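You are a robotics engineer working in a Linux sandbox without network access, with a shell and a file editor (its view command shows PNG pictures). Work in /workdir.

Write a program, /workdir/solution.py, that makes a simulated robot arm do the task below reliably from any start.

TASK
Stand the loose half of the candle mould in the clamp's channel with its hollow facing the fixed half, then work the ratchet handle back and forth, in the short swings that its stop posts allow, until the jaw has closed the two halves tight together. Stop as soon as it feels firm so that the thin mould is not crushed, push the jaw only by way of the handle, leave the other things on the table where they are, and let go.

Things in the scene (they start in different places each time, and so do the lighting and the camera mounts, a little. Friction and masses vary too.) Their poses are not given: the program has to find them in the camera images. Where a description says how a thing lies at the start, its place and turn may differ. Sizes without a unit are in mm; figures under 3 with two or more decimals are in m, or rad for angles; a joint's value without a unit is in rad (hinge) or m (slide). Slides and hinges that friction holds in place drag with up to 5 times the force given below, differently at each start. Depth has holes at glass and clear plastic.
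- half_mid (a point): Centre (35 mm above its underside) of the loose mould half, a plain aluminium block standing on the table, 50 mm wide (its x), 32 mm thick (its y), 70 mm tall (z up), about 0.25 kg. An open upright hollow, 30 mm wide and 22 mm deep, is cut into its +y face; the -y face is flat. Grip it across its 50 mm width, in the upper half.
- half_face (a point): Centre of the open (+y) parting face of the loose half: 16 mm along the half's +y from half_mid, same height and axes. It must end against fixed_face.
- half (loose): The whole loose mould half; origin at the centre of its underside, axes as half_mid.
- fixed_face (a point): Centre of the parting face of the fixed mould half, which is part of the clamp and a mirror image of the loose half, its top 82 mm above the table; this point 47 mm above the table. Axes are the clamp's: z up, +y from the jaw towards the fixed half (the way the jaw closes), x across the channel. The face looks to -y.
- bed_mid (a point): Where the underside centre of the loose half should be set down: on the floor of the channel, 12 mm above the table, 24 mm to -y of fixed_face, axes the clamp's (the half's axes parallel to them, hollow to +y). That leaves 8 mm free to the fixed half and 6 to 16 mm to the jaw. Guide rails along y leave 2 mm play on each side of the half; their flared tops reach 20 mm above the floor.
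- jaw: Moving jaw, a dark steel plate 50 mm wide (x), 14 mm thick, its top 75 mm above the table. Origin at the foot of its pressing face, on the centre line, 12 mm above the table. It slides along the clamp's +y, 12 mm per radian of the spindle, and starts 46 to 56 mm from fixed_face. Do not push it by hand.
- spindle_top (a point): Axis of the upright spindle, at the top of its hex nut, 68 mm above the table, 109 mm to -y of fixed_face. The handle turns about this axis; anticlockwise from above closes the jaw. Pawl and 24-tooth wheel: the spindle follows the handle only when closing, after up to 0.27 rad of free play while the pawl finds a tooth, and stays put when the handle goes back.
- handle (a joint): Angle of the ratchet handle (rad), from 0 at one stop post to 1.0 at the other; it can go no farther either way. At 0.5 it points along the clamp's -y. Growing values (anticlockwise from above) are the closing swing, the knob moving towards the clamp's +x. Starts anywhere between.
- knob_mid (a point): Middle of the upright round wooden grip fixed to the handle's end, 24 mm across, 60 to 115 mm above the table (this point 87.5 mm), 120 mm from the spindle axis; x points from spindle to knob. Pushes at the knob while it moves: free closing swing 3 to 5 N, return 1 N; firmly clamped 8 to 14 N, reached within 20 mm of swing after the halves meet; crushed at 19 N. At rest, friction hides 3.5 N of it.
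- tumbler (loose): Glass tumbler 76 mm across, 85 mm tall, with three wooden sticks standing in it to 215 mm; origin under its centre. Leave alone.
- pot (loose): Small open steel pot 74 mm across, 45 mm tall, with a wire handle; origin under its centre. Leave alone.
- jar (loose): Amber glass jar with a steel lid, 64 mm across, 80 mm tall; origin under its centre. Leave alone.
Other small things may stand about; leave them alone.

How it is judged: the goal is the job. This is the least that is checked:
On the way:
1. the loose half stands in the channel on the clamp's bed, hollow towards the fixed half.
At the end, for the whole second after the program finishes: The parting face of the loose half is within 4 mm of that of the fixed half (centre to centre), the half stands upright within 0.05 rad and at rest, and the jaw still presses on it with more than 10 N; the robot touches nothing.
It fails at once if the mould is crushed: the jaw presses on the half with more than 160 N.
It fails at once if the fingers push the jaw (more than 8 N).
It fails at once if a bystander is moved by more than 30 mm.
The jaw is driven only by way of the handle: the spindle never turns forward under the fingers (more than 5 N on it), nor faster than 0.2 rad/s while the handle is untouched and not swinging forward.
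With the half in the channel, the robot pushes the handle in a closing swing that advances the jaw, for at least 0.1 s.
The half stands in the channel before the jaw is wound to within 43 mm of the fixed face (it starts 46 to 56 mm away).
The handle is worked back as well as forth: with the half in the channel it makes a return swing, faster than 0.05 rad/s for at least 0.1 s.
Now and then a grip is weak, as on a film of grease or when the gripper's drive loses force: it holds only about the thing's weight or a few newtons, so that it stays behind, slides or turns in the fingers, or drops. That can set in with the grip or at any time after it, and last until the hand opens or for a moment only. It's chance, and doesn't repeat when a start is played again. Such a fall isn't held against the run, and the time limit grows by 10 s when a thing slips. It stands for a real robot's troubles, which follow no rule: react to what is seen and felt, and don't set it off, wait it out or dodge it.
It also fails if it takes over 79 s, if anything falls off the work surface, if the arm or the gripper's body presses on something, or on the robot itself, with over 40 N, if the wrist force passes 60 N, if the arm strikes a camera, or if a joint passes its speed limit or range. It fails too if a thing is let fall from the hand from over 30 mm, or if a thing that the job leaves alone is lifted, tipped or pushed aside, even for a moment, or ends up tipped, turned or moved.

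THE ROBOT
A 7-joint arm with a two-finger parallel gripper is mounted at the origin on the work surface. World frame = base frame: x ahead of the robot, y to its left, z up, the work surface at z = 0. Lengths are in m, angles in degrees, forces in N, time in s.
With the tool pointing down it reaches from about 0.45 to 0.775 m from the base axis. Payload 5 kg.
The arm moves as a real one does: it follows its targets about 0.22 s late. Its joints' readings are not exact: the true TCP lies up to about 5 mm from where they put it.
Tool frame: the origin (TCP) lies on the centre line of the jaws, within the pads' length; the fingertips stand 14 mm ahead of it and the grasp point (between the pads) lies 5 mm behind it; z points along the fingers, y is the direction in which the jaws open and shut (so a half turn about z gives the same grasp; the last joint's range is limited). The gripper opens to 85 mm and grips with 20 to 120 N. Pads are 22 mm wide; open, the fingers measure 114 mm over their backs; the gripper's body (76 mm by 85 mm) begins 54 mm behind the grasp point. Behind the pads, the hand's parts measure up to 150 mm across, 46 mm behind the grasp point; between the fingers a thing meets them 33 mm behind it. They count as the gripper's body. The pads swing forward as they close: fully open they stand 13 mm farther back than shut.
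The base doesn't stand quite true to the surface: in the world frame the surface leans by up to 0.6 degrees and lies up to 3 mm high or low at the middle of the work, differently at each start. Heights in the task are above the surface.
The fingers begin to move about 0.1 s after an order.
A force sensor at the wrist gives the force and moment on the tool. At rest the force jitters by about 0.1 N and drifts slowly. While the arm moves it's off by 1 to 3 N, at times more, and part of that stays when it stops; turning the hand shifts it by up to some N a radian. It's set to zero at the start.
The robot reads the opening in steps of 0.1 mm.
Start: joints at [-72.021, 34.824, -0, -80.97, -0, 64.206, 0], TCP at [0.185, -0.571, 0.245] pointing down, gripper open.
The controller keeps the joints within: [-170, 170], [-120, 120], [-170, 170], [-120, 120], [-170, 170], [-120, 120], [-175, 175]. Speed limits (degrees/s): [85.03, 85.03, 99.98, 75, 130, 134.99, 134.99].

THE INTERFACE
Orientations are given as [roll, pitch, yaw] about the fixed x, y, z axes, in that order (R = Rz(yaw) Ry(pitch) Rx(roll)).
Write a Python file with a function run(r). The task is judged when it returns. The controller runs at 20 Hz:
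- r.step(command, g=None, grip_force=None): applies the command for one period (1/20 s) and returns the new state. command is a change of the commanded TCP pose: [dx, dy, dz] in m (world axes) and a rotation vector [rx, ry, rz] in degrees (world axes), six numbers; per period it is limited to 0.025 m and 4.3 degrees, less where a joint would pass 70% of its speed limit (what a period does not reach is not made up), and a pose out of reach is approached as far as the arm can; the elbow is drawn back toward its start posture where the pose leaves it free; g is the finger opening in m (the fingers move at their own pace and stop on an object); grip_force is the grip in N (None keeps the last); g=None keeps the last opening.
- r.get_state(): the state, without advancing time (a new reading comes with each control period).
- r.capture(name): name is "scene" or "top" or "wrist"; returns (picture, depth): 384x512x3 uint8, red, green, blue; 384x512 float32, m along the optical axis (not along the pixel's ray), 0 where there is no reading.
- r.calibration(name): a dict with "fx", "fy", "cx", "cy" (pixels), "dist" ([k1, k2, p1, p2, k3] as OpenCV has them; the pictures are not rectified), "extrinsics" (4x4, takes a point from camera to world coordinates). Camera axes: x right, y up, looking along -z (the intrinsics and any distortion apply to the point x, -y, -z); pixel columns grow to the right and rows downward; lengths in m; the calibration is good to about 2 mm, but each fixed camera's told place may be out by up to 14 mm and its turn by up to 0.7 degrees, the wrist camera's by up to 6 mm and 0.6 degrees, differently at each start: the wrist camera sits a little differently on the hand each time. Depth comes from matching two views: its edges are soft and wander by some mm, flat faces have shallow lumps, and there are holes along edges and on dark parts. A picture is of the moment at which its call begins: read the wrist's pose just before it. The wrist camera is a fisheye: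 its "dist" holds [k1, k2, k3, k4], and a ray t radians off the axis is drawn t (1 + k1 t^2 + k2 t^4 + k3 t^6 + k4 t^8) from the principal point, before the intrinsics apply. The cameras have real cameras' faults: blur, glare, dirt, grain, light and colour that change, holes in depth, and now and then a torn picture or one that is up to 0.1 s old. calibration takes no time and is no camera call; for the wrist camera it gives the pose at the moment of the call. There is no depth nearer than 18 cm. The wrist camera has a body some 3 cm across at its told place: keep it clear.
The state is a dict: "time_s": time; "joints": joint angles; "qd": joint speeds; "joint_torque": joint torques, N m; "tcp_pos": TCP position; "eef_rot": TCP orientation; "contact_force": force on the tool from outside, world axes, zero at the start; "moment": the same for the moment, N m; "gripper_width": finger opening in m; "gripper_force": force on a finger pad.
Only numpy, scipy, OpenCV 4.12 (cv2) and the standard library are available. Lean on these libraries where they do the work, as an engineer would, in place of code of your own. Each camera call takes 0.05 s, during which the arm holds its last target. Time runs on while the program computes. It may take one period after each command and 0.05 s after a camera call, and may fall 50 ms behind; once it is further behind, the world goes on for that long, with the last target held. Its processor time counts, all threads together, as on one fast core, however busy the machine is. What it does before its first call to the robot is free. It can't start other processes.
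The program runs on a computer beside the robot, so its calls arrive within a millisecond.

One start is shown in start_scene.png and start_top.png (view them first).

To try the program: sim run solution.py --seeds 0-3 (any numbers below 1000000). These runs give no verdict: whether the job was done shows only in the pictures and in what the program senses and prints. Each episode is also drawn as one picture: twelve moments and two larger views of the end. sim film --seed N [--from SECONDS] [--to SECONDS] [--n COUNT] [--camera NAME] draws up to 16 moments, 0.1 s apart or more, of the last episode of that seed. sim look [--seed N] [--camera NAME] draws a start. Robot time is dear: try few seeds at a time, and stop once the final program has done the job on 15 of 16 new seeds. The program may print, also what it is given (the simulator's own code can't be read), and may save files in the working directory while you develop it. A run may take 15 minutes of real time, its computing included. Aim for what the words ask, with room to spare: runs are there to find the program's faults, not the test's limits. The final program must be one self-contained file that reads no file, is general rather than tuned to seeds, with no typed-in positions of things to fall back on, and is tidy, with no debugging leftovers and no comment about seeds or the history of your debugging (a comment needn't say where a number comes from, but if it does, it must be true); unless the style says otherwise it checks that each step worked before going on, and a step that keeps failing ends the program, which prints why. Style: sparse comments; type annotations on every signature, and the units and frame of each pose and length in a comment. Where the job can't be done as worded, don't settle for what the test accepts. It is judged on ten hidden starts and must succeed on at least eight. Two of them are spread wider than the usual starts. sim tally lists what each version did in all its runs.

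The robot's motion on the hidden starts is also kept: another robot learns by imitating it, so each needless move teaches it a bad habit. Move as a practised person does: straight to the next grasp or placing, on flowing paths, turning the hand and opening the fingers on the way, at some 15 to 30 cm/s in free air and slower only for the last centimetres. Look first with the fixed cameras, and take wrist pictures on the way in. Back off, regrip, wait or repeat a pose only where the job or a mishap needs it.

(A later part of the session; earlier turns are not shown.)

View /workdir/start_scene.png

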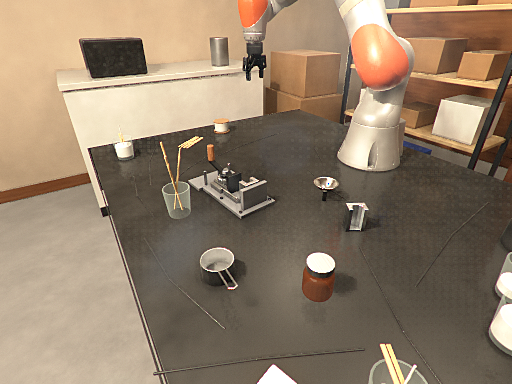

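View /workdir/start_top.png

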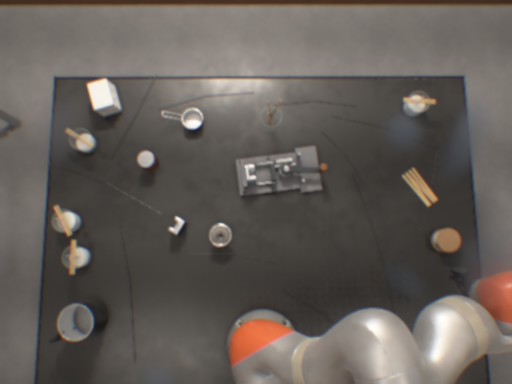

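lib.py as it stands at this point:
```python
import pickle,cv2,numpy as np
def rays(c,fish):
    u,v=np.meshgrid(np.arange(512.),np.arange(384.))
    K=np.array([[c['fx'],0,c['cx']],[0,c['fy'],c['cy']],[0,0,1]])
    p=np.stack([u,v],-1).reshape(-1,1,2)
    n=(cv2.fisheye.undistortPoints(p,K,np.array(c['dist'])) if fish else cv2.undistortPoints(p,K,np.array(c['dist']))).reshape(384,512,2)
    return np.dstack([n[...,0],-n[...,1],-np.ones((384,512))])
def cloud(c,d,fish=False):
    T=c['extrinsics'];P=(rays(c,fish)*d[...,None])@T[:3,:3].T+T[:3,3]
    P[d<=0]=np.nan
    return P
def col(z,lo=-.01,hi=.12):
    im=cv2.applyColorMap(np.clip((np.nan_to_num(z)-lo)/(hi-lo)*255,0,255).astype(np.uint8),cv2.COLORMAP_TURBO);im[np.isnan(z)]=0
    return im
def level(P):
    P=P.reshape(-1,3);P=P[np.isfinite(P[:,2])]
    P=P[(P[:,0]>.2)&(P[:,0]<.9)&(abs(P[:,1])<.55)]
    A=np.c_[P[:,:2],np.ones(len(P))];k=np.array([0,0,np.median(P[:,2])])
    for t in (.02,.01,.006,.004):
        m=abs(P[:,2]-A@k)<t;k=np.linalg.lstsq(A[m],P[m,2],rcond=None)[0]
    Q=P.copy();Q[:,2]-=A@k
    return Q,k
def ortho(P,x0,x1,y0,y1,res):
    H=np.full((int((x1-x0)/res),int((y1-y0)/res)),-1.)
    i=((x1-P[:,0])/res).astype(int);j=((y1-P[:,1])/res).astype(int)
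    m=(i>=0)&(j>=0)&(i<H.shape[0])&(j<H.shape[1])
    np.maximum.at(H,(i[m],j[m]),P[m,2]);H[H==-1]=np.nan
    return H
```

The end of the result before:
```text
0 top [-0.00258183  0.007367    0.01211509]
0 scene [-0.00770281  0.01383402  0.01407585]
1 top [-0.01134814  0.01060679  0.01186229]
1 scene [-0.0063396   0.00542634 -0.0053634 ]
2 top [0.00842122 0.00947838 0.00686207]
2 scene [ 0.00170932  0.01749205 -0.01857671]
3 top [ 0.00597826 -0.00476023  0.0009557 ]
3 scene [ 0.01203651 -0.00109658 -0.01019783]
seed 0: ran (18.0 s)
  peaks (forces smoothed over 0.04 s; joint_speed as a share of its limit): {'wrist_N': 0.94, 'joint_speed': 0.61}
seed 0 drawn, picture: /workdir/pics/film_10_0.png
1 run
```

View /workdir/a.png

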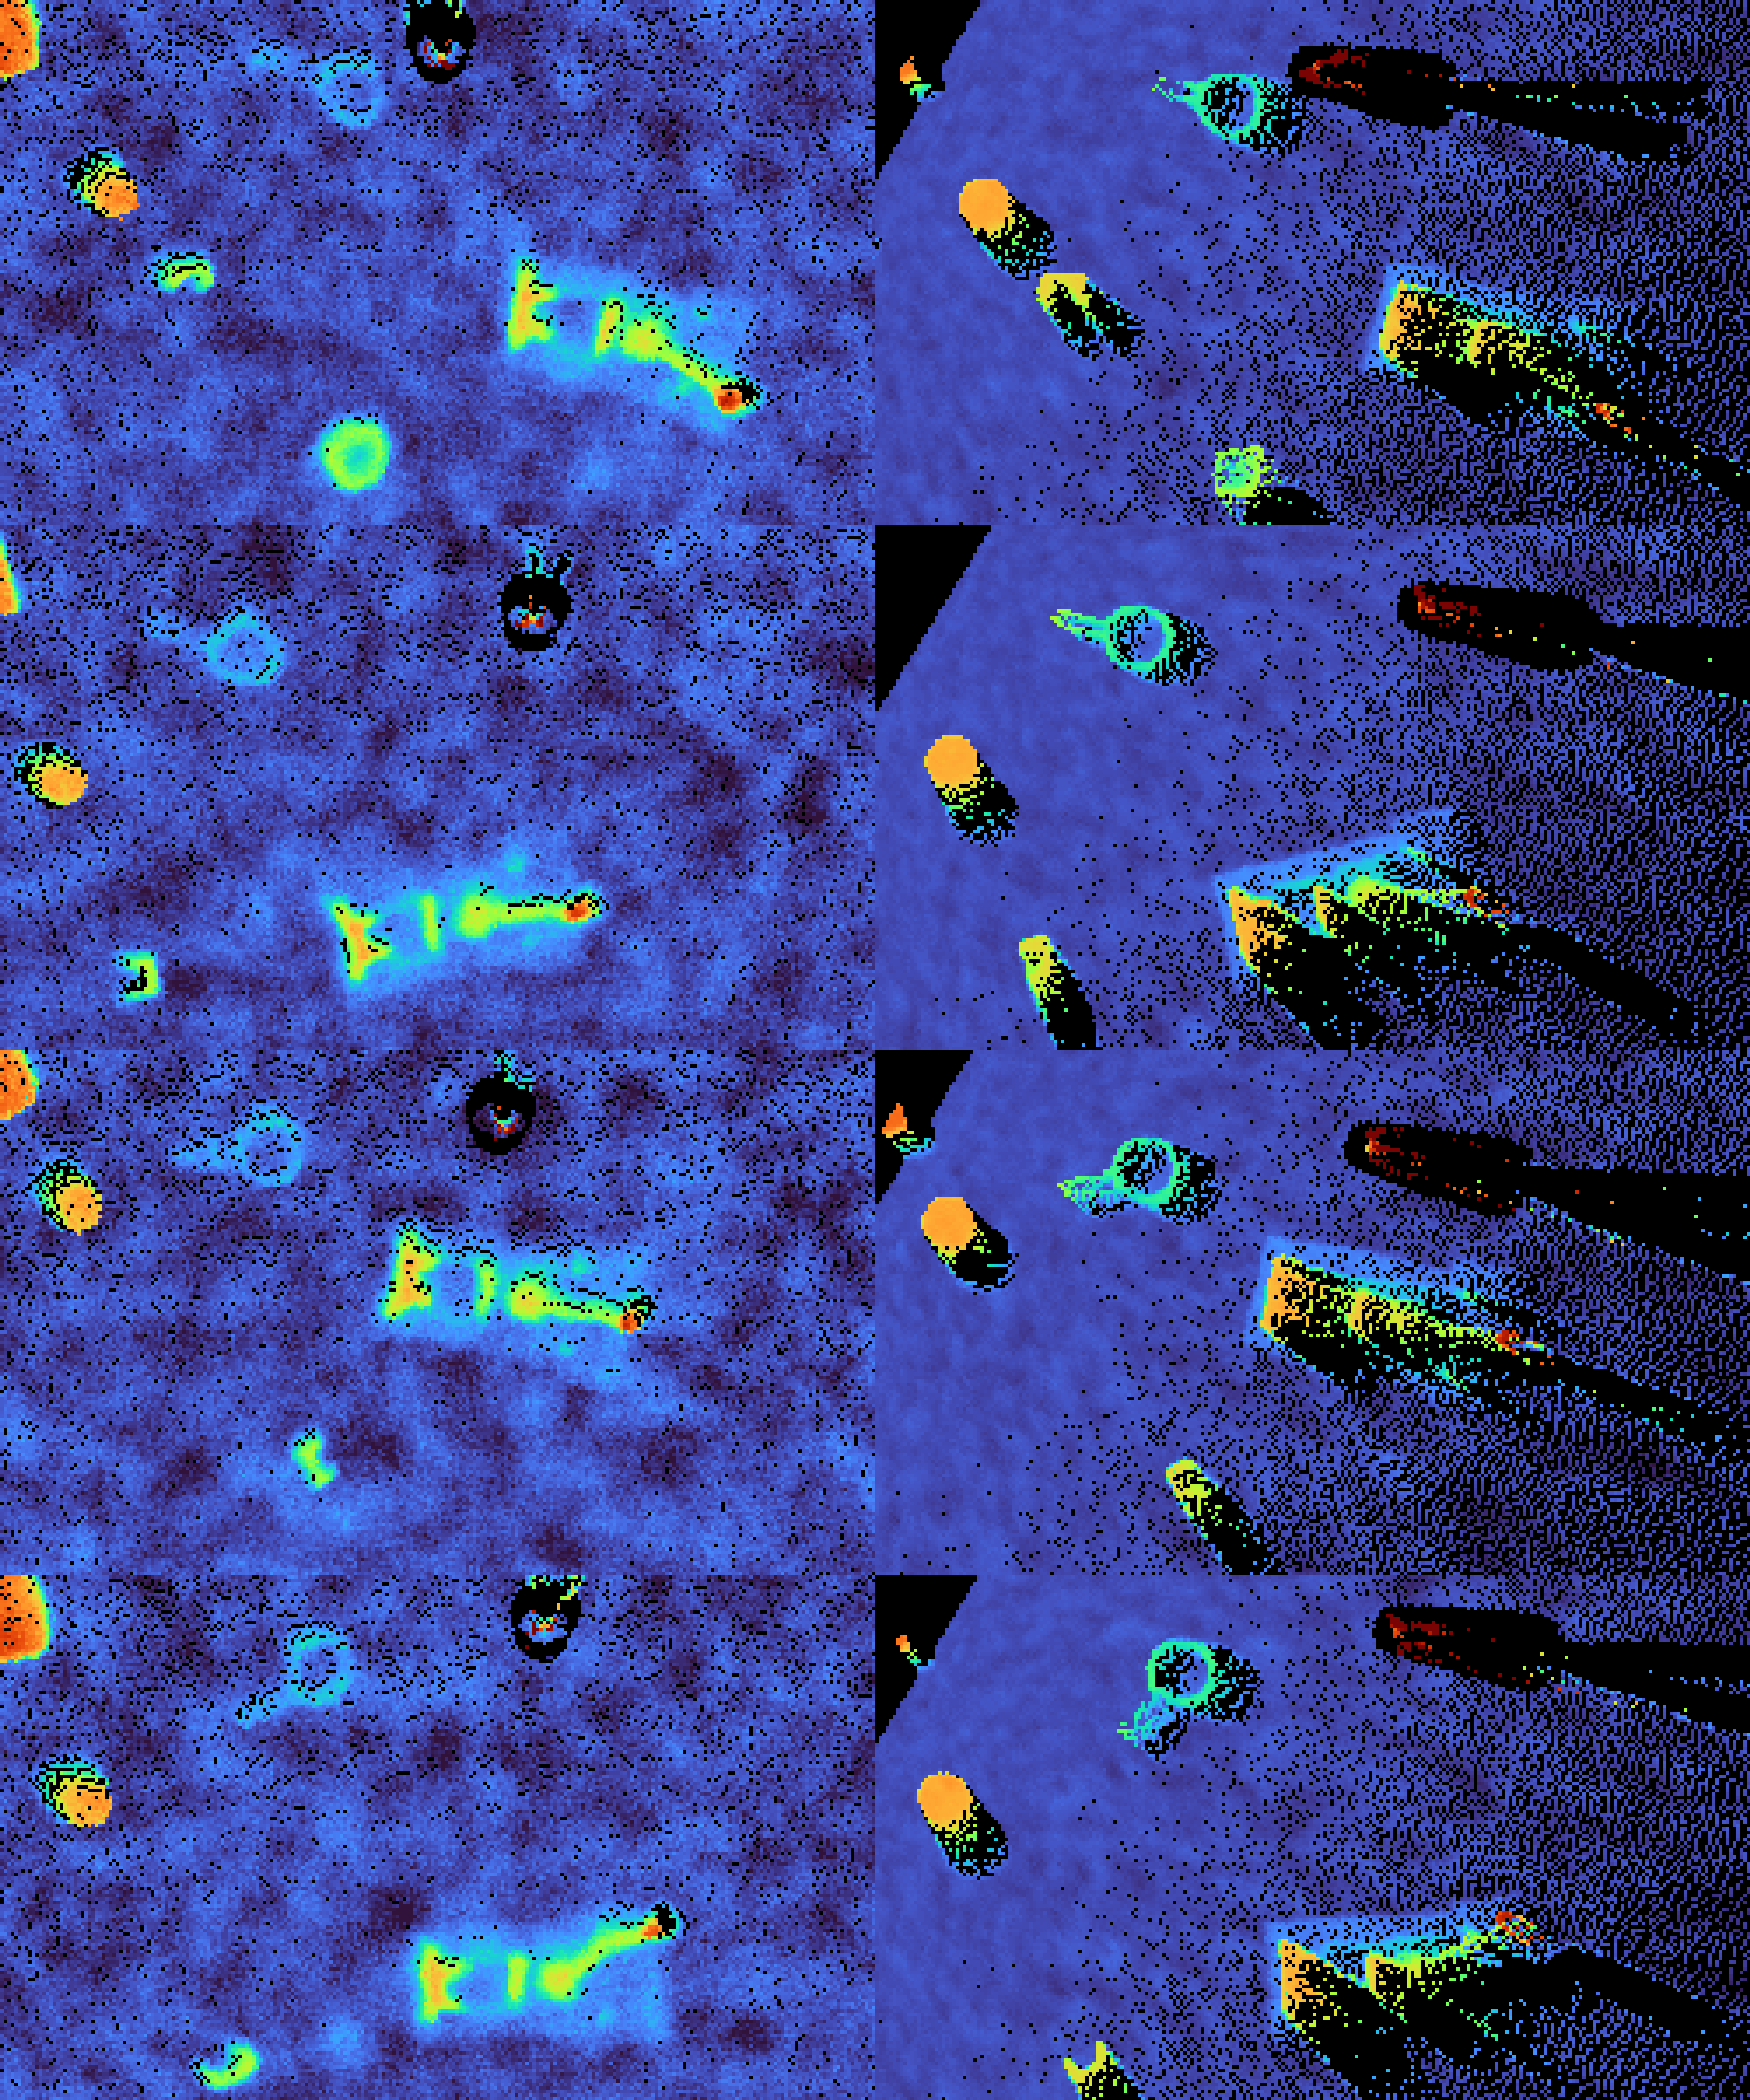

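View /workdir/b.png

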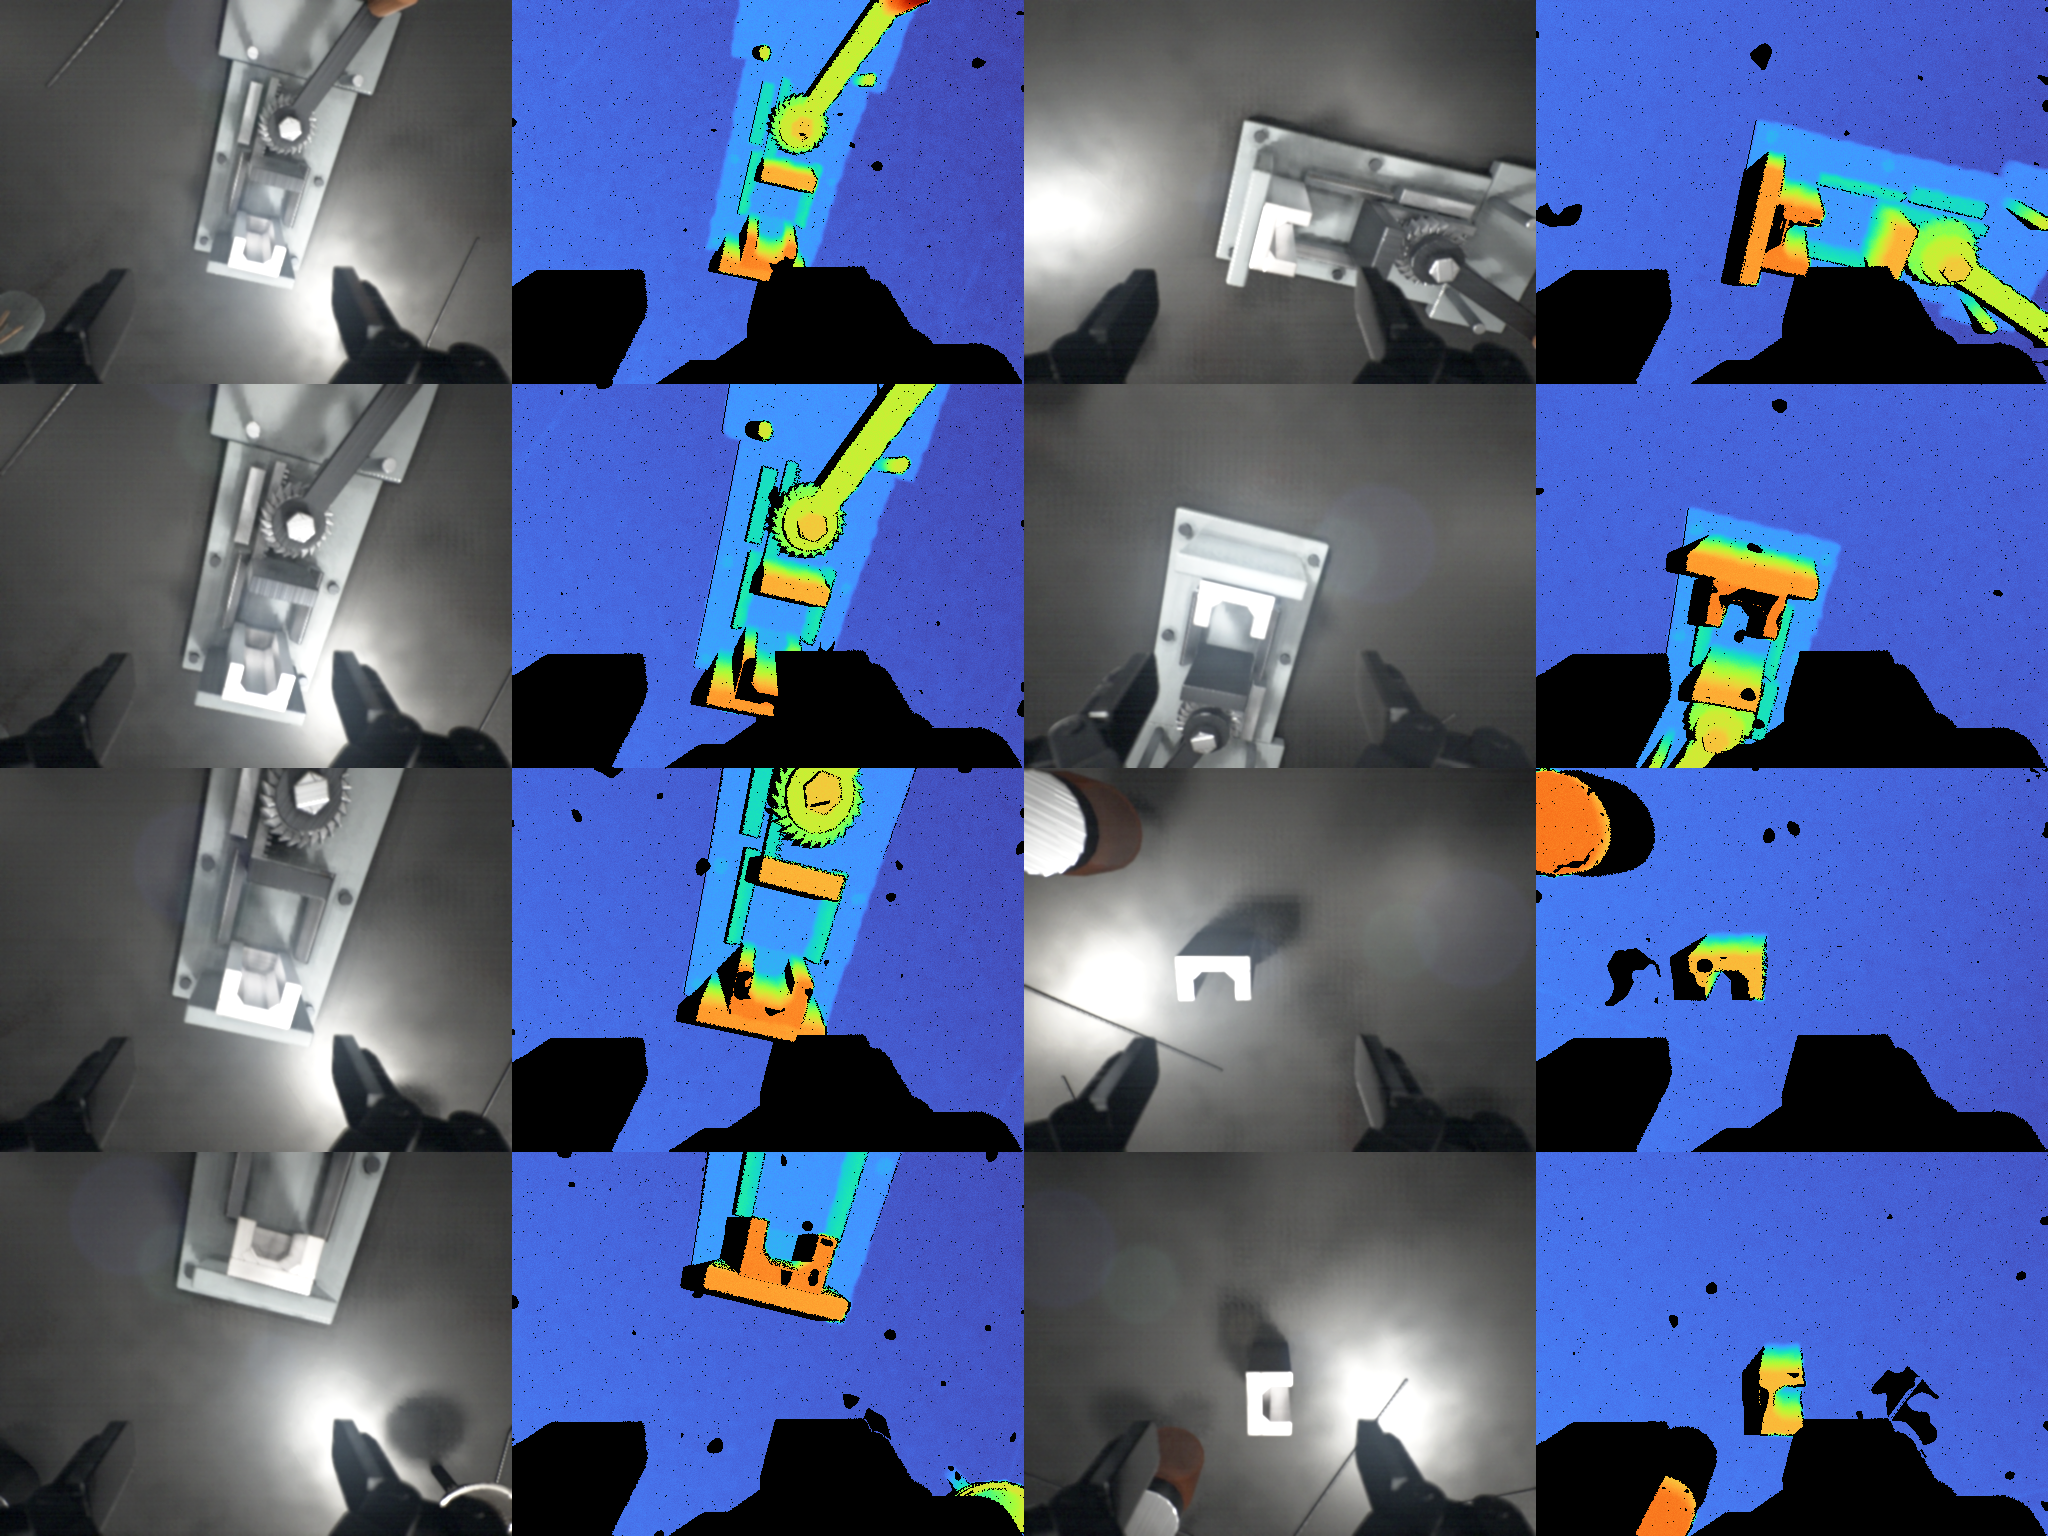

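```bash
cd /workdir; cat > v3.py <<'E'
from lib import *
o=pickle.load(open('d/w0.pkl','rb'))
ims=[]
for k in (0,1,2,4,5):
    x=o[k];Q,pl=level(cloud(x[1],x[3],True));print(pl)
    a=np.radians(-13.5);c=np.array([.548,-.055])
    Rm=np.array([[np.cos(a),-np.sin(a)],[np.sin(a),np.cos(a)]])
    Q[:,:2]=(Q[:,:2]-c)@Rm
    im=cv2.resize(col(ortho(Q,-.09,.09,-.26,.08,.001),0,.09),None,fx=3,fy=3,interpolation=0)
    for g in range(0,340,20): cv2.line(im,(g*3,0),(g*3,10),(255,255,255));cv2.putText(im,str(80-g),(g*3,22),0,.4,(255,255,255))
    for g in range(10,180,20): cv2.line(im,(0,g*3),(10,g*3),(255,255,255));cv2.putText(im,str(90-g),(12,g*3+4),0,.4,(255,255,255))
    ims.append(im)
x=o[7];Q,pl=level(cloud(x[1],x[3],True));m=Q[(Q[:,2]>.06)&(abs(Q[:,1]-.33)<.06)&(abs(Q[:,0]-.58)<.05)];c=m.mean(0);print(c)
r=[]
for k in (6,7):
    x=o[k];Q,pl=level(cloud(x[1],x[3],True));r.append(cv2.resize(col(ortho(Q-[c[0],c[1],0],-.045,.045,-.0425,.0425,.001),0,.09),(510,540),interpolation=0))
ims.append(np.hstack(r))
cv2.imwrite('a.png',np.hstack([np.vstack(ims[:3]),np.vstack(ims[3:])]))
cv2.imwrite('b.png',np.hstack([cv2.resize(o[1][2][:,130:430,::-1],None,fx=3,fy=3,interpolation=2),cv2.resize(o[4][2][:,190:,::-1],None,fx=3,fy=3,interpolation=2)]))
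E
python3 v3.py
```

View /workdir/a.png

View /workdir/b.png

```text
[ 0.01343568  0.0071898  -0.00214721]
[ 0.01354811  0.00724692 -0.00225764]
[ 0.01360107  0.0081556  -0.00242319]
[0.00240389 0.01427857 0.00427799]
[-0.00319065  0.0031359   0.00677666]
[0.57602623 0.33741561 0.06847009]
```

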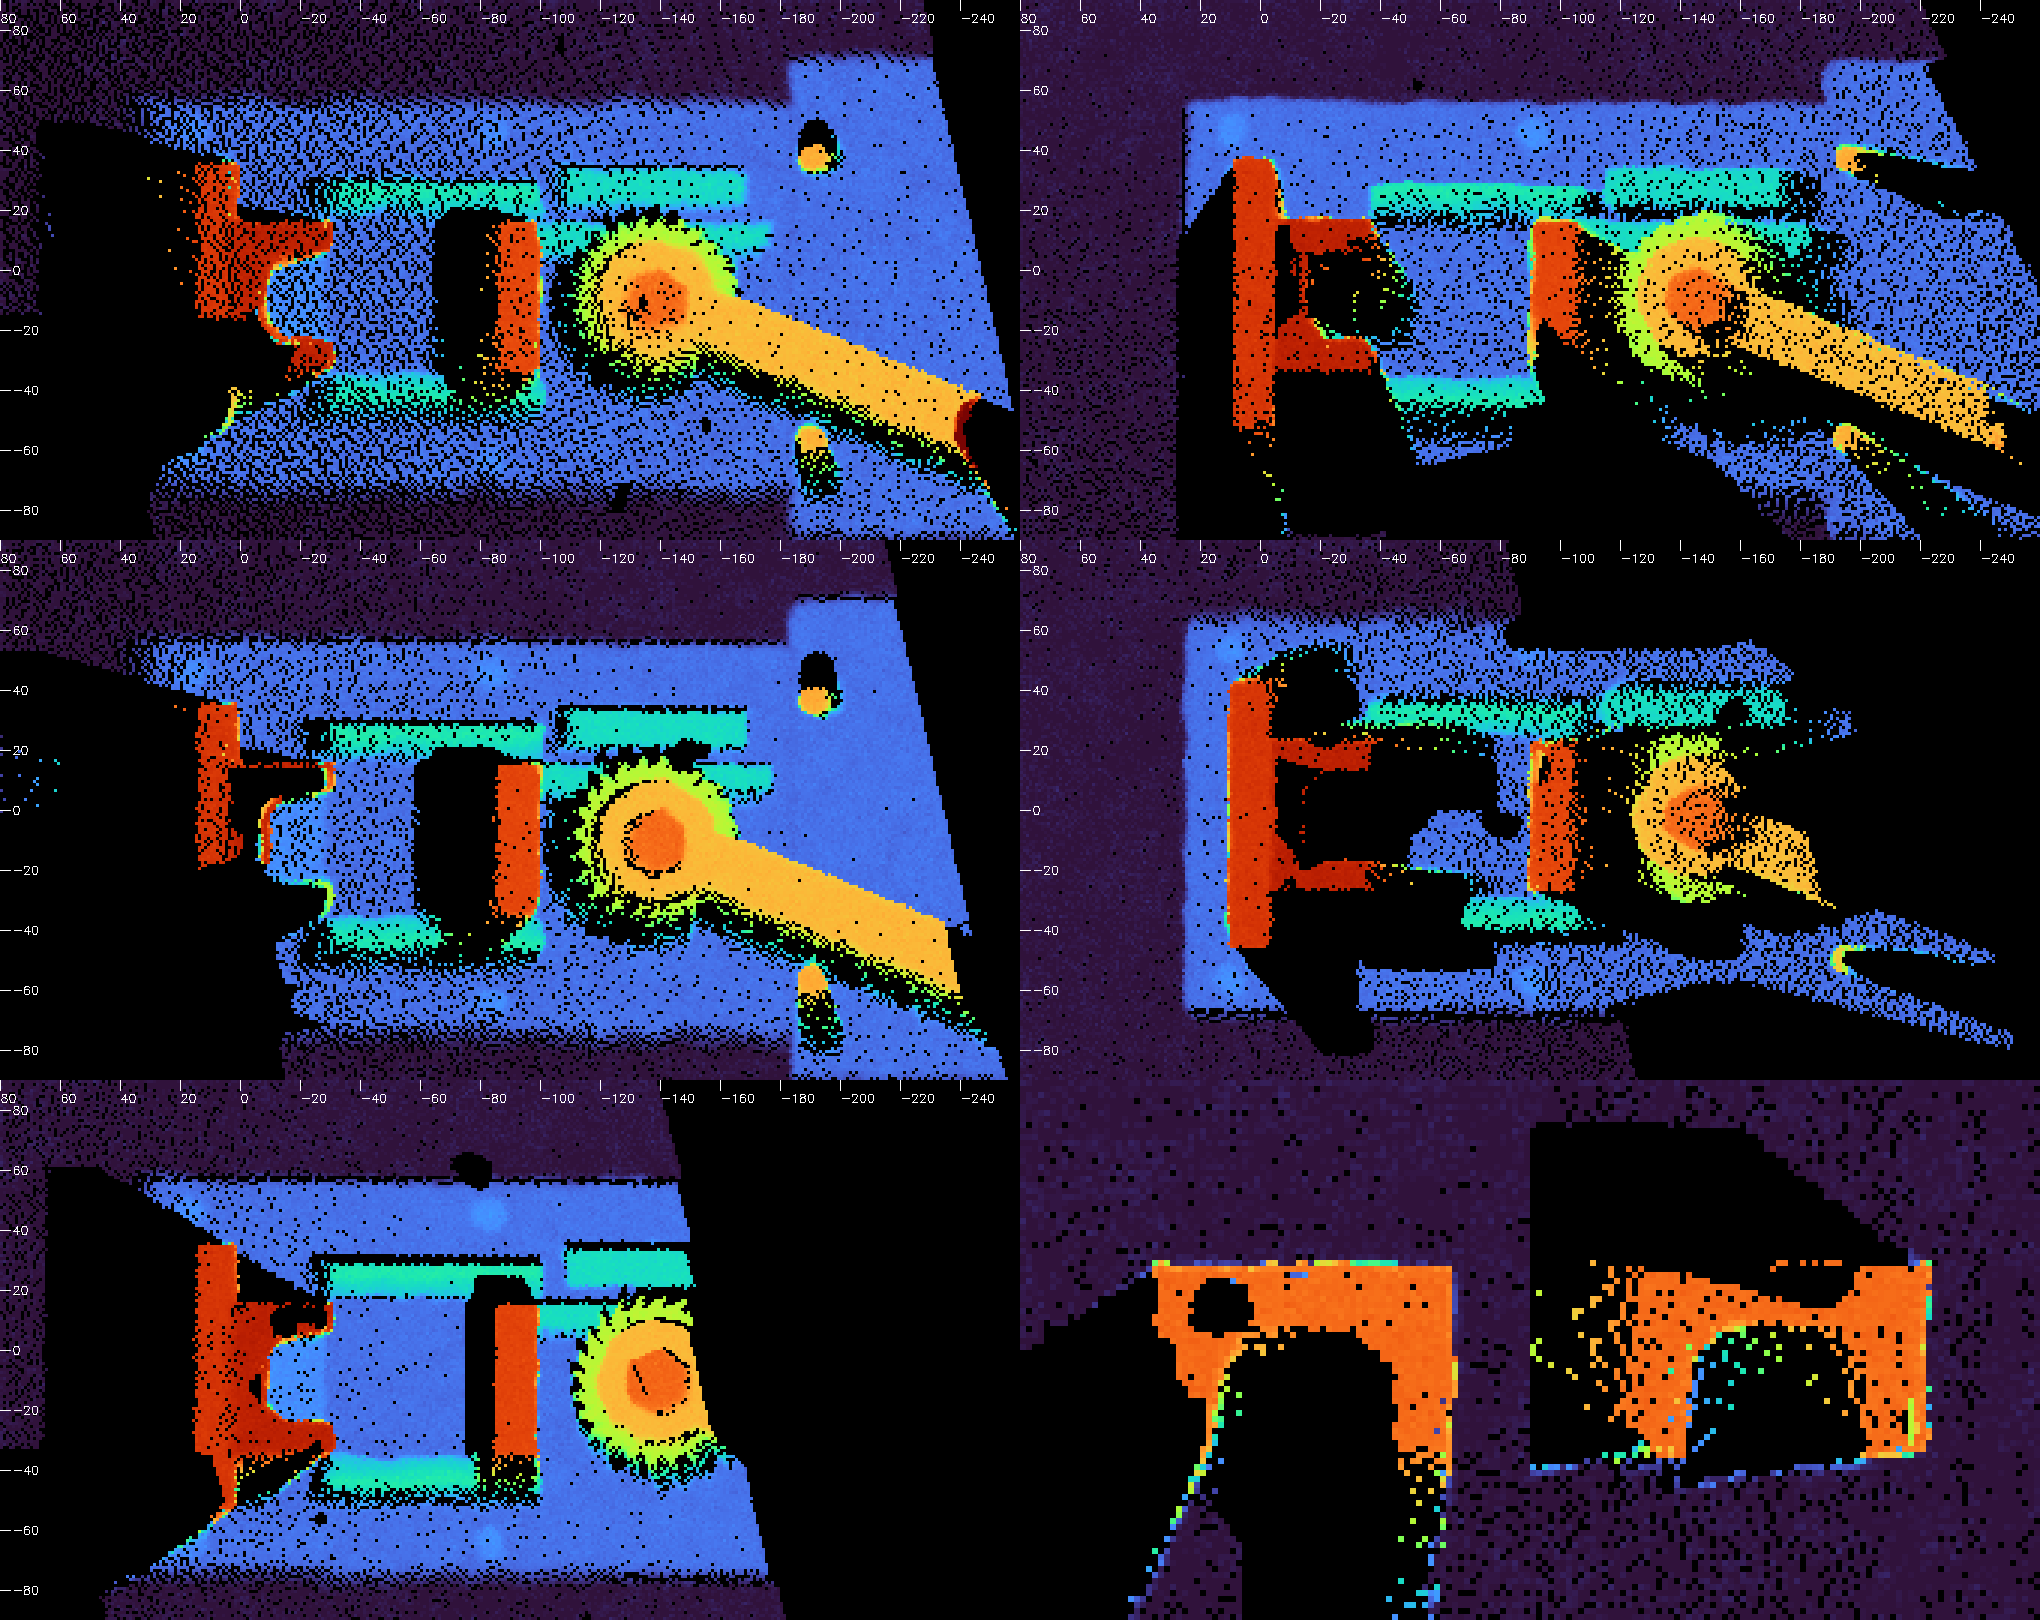

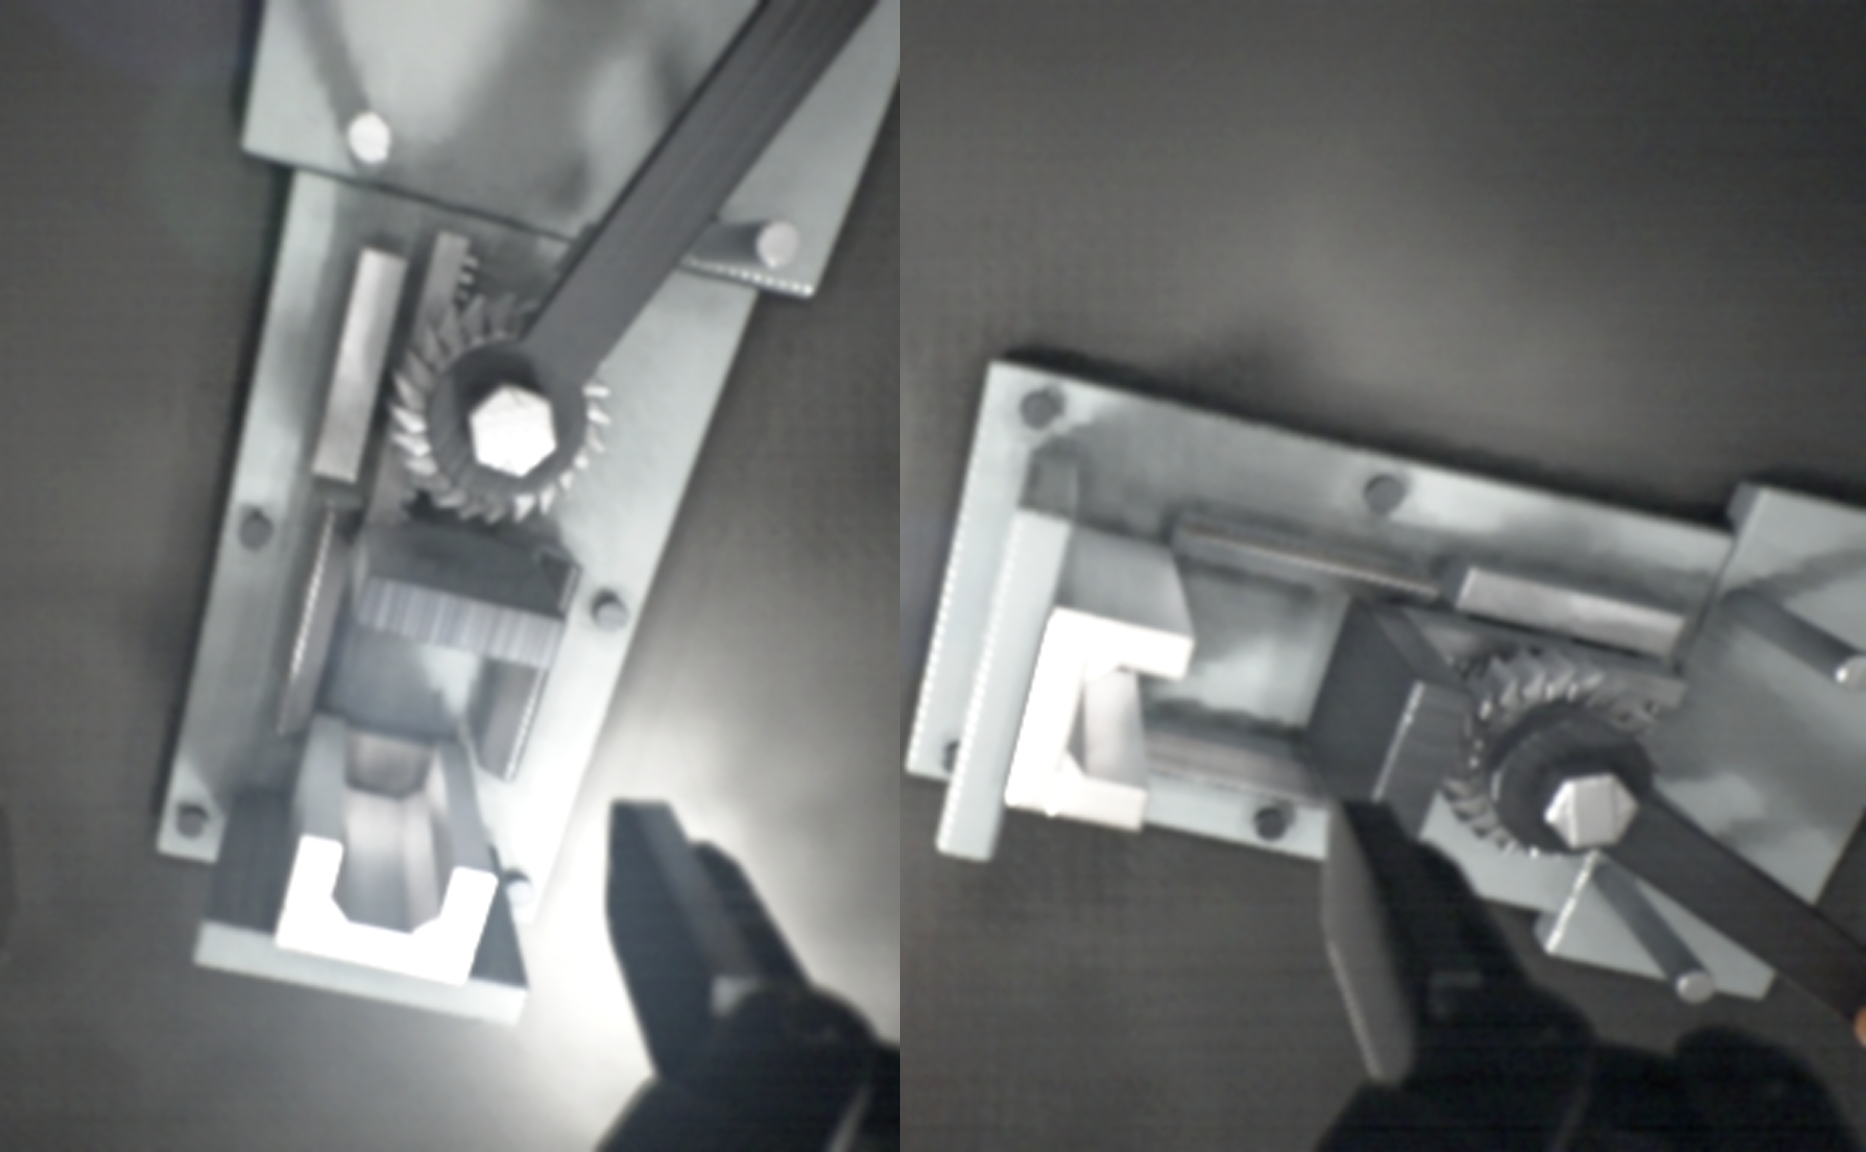

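```bash
cd /workdir; cat > v4.py <<'E'
from lib import *
from scipy.spatial.transform import Rotation as R
rows=[]
for s in range(8):
    o=pickle.load(open(f'd/s{s}.pkl','rb'));c,im,d=o['wrist'][1];st=o['state']
    T=np.eye(4);T[:3,:3]=R.from_euler('xyz',st['eef_rot'],degrees=True).as_matrix();T[:3,3]=st['tcp_pos']
    M=np.linalg.inv(T)@c['extrinsics'];print(M[:3,3].round(4),R.from_matrix(M[:3,:3]).as_euler('xyz',degrees=True).round(2),c['fx'],c['fy'],c['cx'],c['dist'],st['gripper_width'])
    P=np.array([[x,y,.001] for x in(.011,-.011) for y in (-.0427,.0427,-.0502,.0502)]);Q=(P-M[:3,3])@M[:3,:3]*[1,-1,-1]
    K=np.array([[c['fx'],0,c['cx']],[0,c['fy'],c['cy']],[0,0,1]])
    uv=cv2.fisheye.projectPoints(Q[None],np.zeros(3),np.zeros(3),K,c['dist'])[0][0]
    g=np.clip(im*(110/im[240:340].mean()),0,255).astype(np.uint8)[...,::-1].copy()
    m=np.all([x[2]==0 for x in o['wrist']],0)
    G=cv2.resize(g,None,fx=4,fy=4,interpolation=2);mm=cv2.resize(m.astype(np.uint8),None,fx=4,fy=4,interpolation=0)
    G[cv2.morphologyEx(mm,cv2.MORPH_GRADIENT,np.ones((2,2)))>0]=(0,255,0)
    for p in uv: cv2.circle(G,(int(p[0]*4+2),int(p[1]*4+2)),3,(0,0,255),-1)
    rows.append(np.hstack([G[240*4:340*4,70*4:170*4],G[240*4:340*4,290*4:410*4]]))
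cv2.imwrite('a.png',np.hstack([np.vstack(rows[:4]),np.vstack(rows[4:])]))
for x in pickle.load(open('d/w0.pkl','rb')): print(x[0]['tcp_pos'].round(4),x[0]['eef_rot'].round(2),x[0]['contact_force'].round(2),x[0]['moment'].round(2),x[0]['joints'].round())
E
python3 v4.py
```

View /workdir/a.png

```text
[ 0.0824  0.0133 -0.1277] [161.19  -0.    89.99] 338.72 339.5733333333334 255.5 [ 0.36997  1.08953 -2.08584  0.91086] 0.085426
[ 0.0824  0.0133 -0.1277] [161.19  -0.    89.99] 338.72 339.5733333333334 255.5 [ 0.36997  1.08953 -2.08584  0.91086] 0.085426
[ 0.0824  0.0133 -0.1277] [161.19  -0.    89.99] 338.72 339.5733333333334 255.5 [ 0.36997  1.08953 -2.08584  0.91086] 0.085426
[ 0.0824  0.0133 -0.1277] [161.19  -0.    89.99] 338.72 339.5733333333334 255.5 [ 0.36997  1.08953 -2.08584  0.91086] 0.085426
[ 0.0824  0.0133 -0.1277] [161.19  -0.    89.99] 338.72 339.5733333333334 255.5 [ 0.36997  1.08953 -2.08584  0.91086] 0.085426
[ 0.0824  0.0133 -0.1277] [161.19  -0.    89.99] 338.72 339.5733333333334 255.5 [ 0.36997  1.08953 -2.08584  0.91086] 0.085426
[ 0.0824  0.0133 -0.1277] [ 1.6119e+02 -1.0000e-02  8.9990e+01] 338.72 339.5733333333334 255.5 [ 0.36997  1.08953 -2.08584  0.91086] 0.085426
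[ 0.0824  0.0133 -0.1277] [161.19  -0.    89.99] 338.72 339.5733333333334 255.5 [ 0.36997  1.08953 -2.08584  0.91086] 0.085426
[ 0.5499 -0.1501  0.25  ] [180.     0.   -89.99] [ 0.3  -0.36 -0.17] [ 0.01 -0.01  0.  ] [-18.  31.   3. -87.  -2.  62.  76.]
[ 0.55   -0.15    0.1801] [180.   0. -90.] [ 0.35  0.03 -0.19] [ 0.   -0.01  0.  ] [-17.  36.   2. -90.  -1.  54.  76.]
[ 0.55   -0.0801  0.16  ] [180.   0. -90.] [ 0.36  0.24 -0.08] [ 0.01 -0.02  0.01] [ -9.  36.   1. -93.  -1.  51.  83.]
[ 5.6e-01 -1.0e-04  1.6e-01] [180.   0. -90.] [ 0.53 -0.17 -0.21] [ 0.   -0.01  0.01] [ -1.  36.   1. -93.  -1.  51.  91.]
[ 0.56 -0.06  0.17] [-1.8e+02  0.0e+00 -6.0e-02] [-1.42 -0.66 -0.11] [-0.02  0.04  0.01] [-17.  37.  15. -92. -11.  53.   2.]
[ 0.56 -0.06  0.17] [-179.99    0.     89.94] [-0.51 -2.15 -0.37] [-0.06  0.02  0.02] [-21.  38.  22. -92. -16.  54. -84.]
[0.58   0.2998 0.17  ] [-1.8e+02  0.0e+00  4.0e-02] [-1.4  -0.53 -0.01] [-0.01  0.04  0.01] [ 29.  46.  -3. -73.   3.  61.  26.]
[0.58 0.3  0.17] [180.    -0.   -89.94] [ 0.25  0.03 -0.12] [ 0.01 -0.01  0.  ] [ 36.  47. -15. -73.  12.  62. 110.]
```

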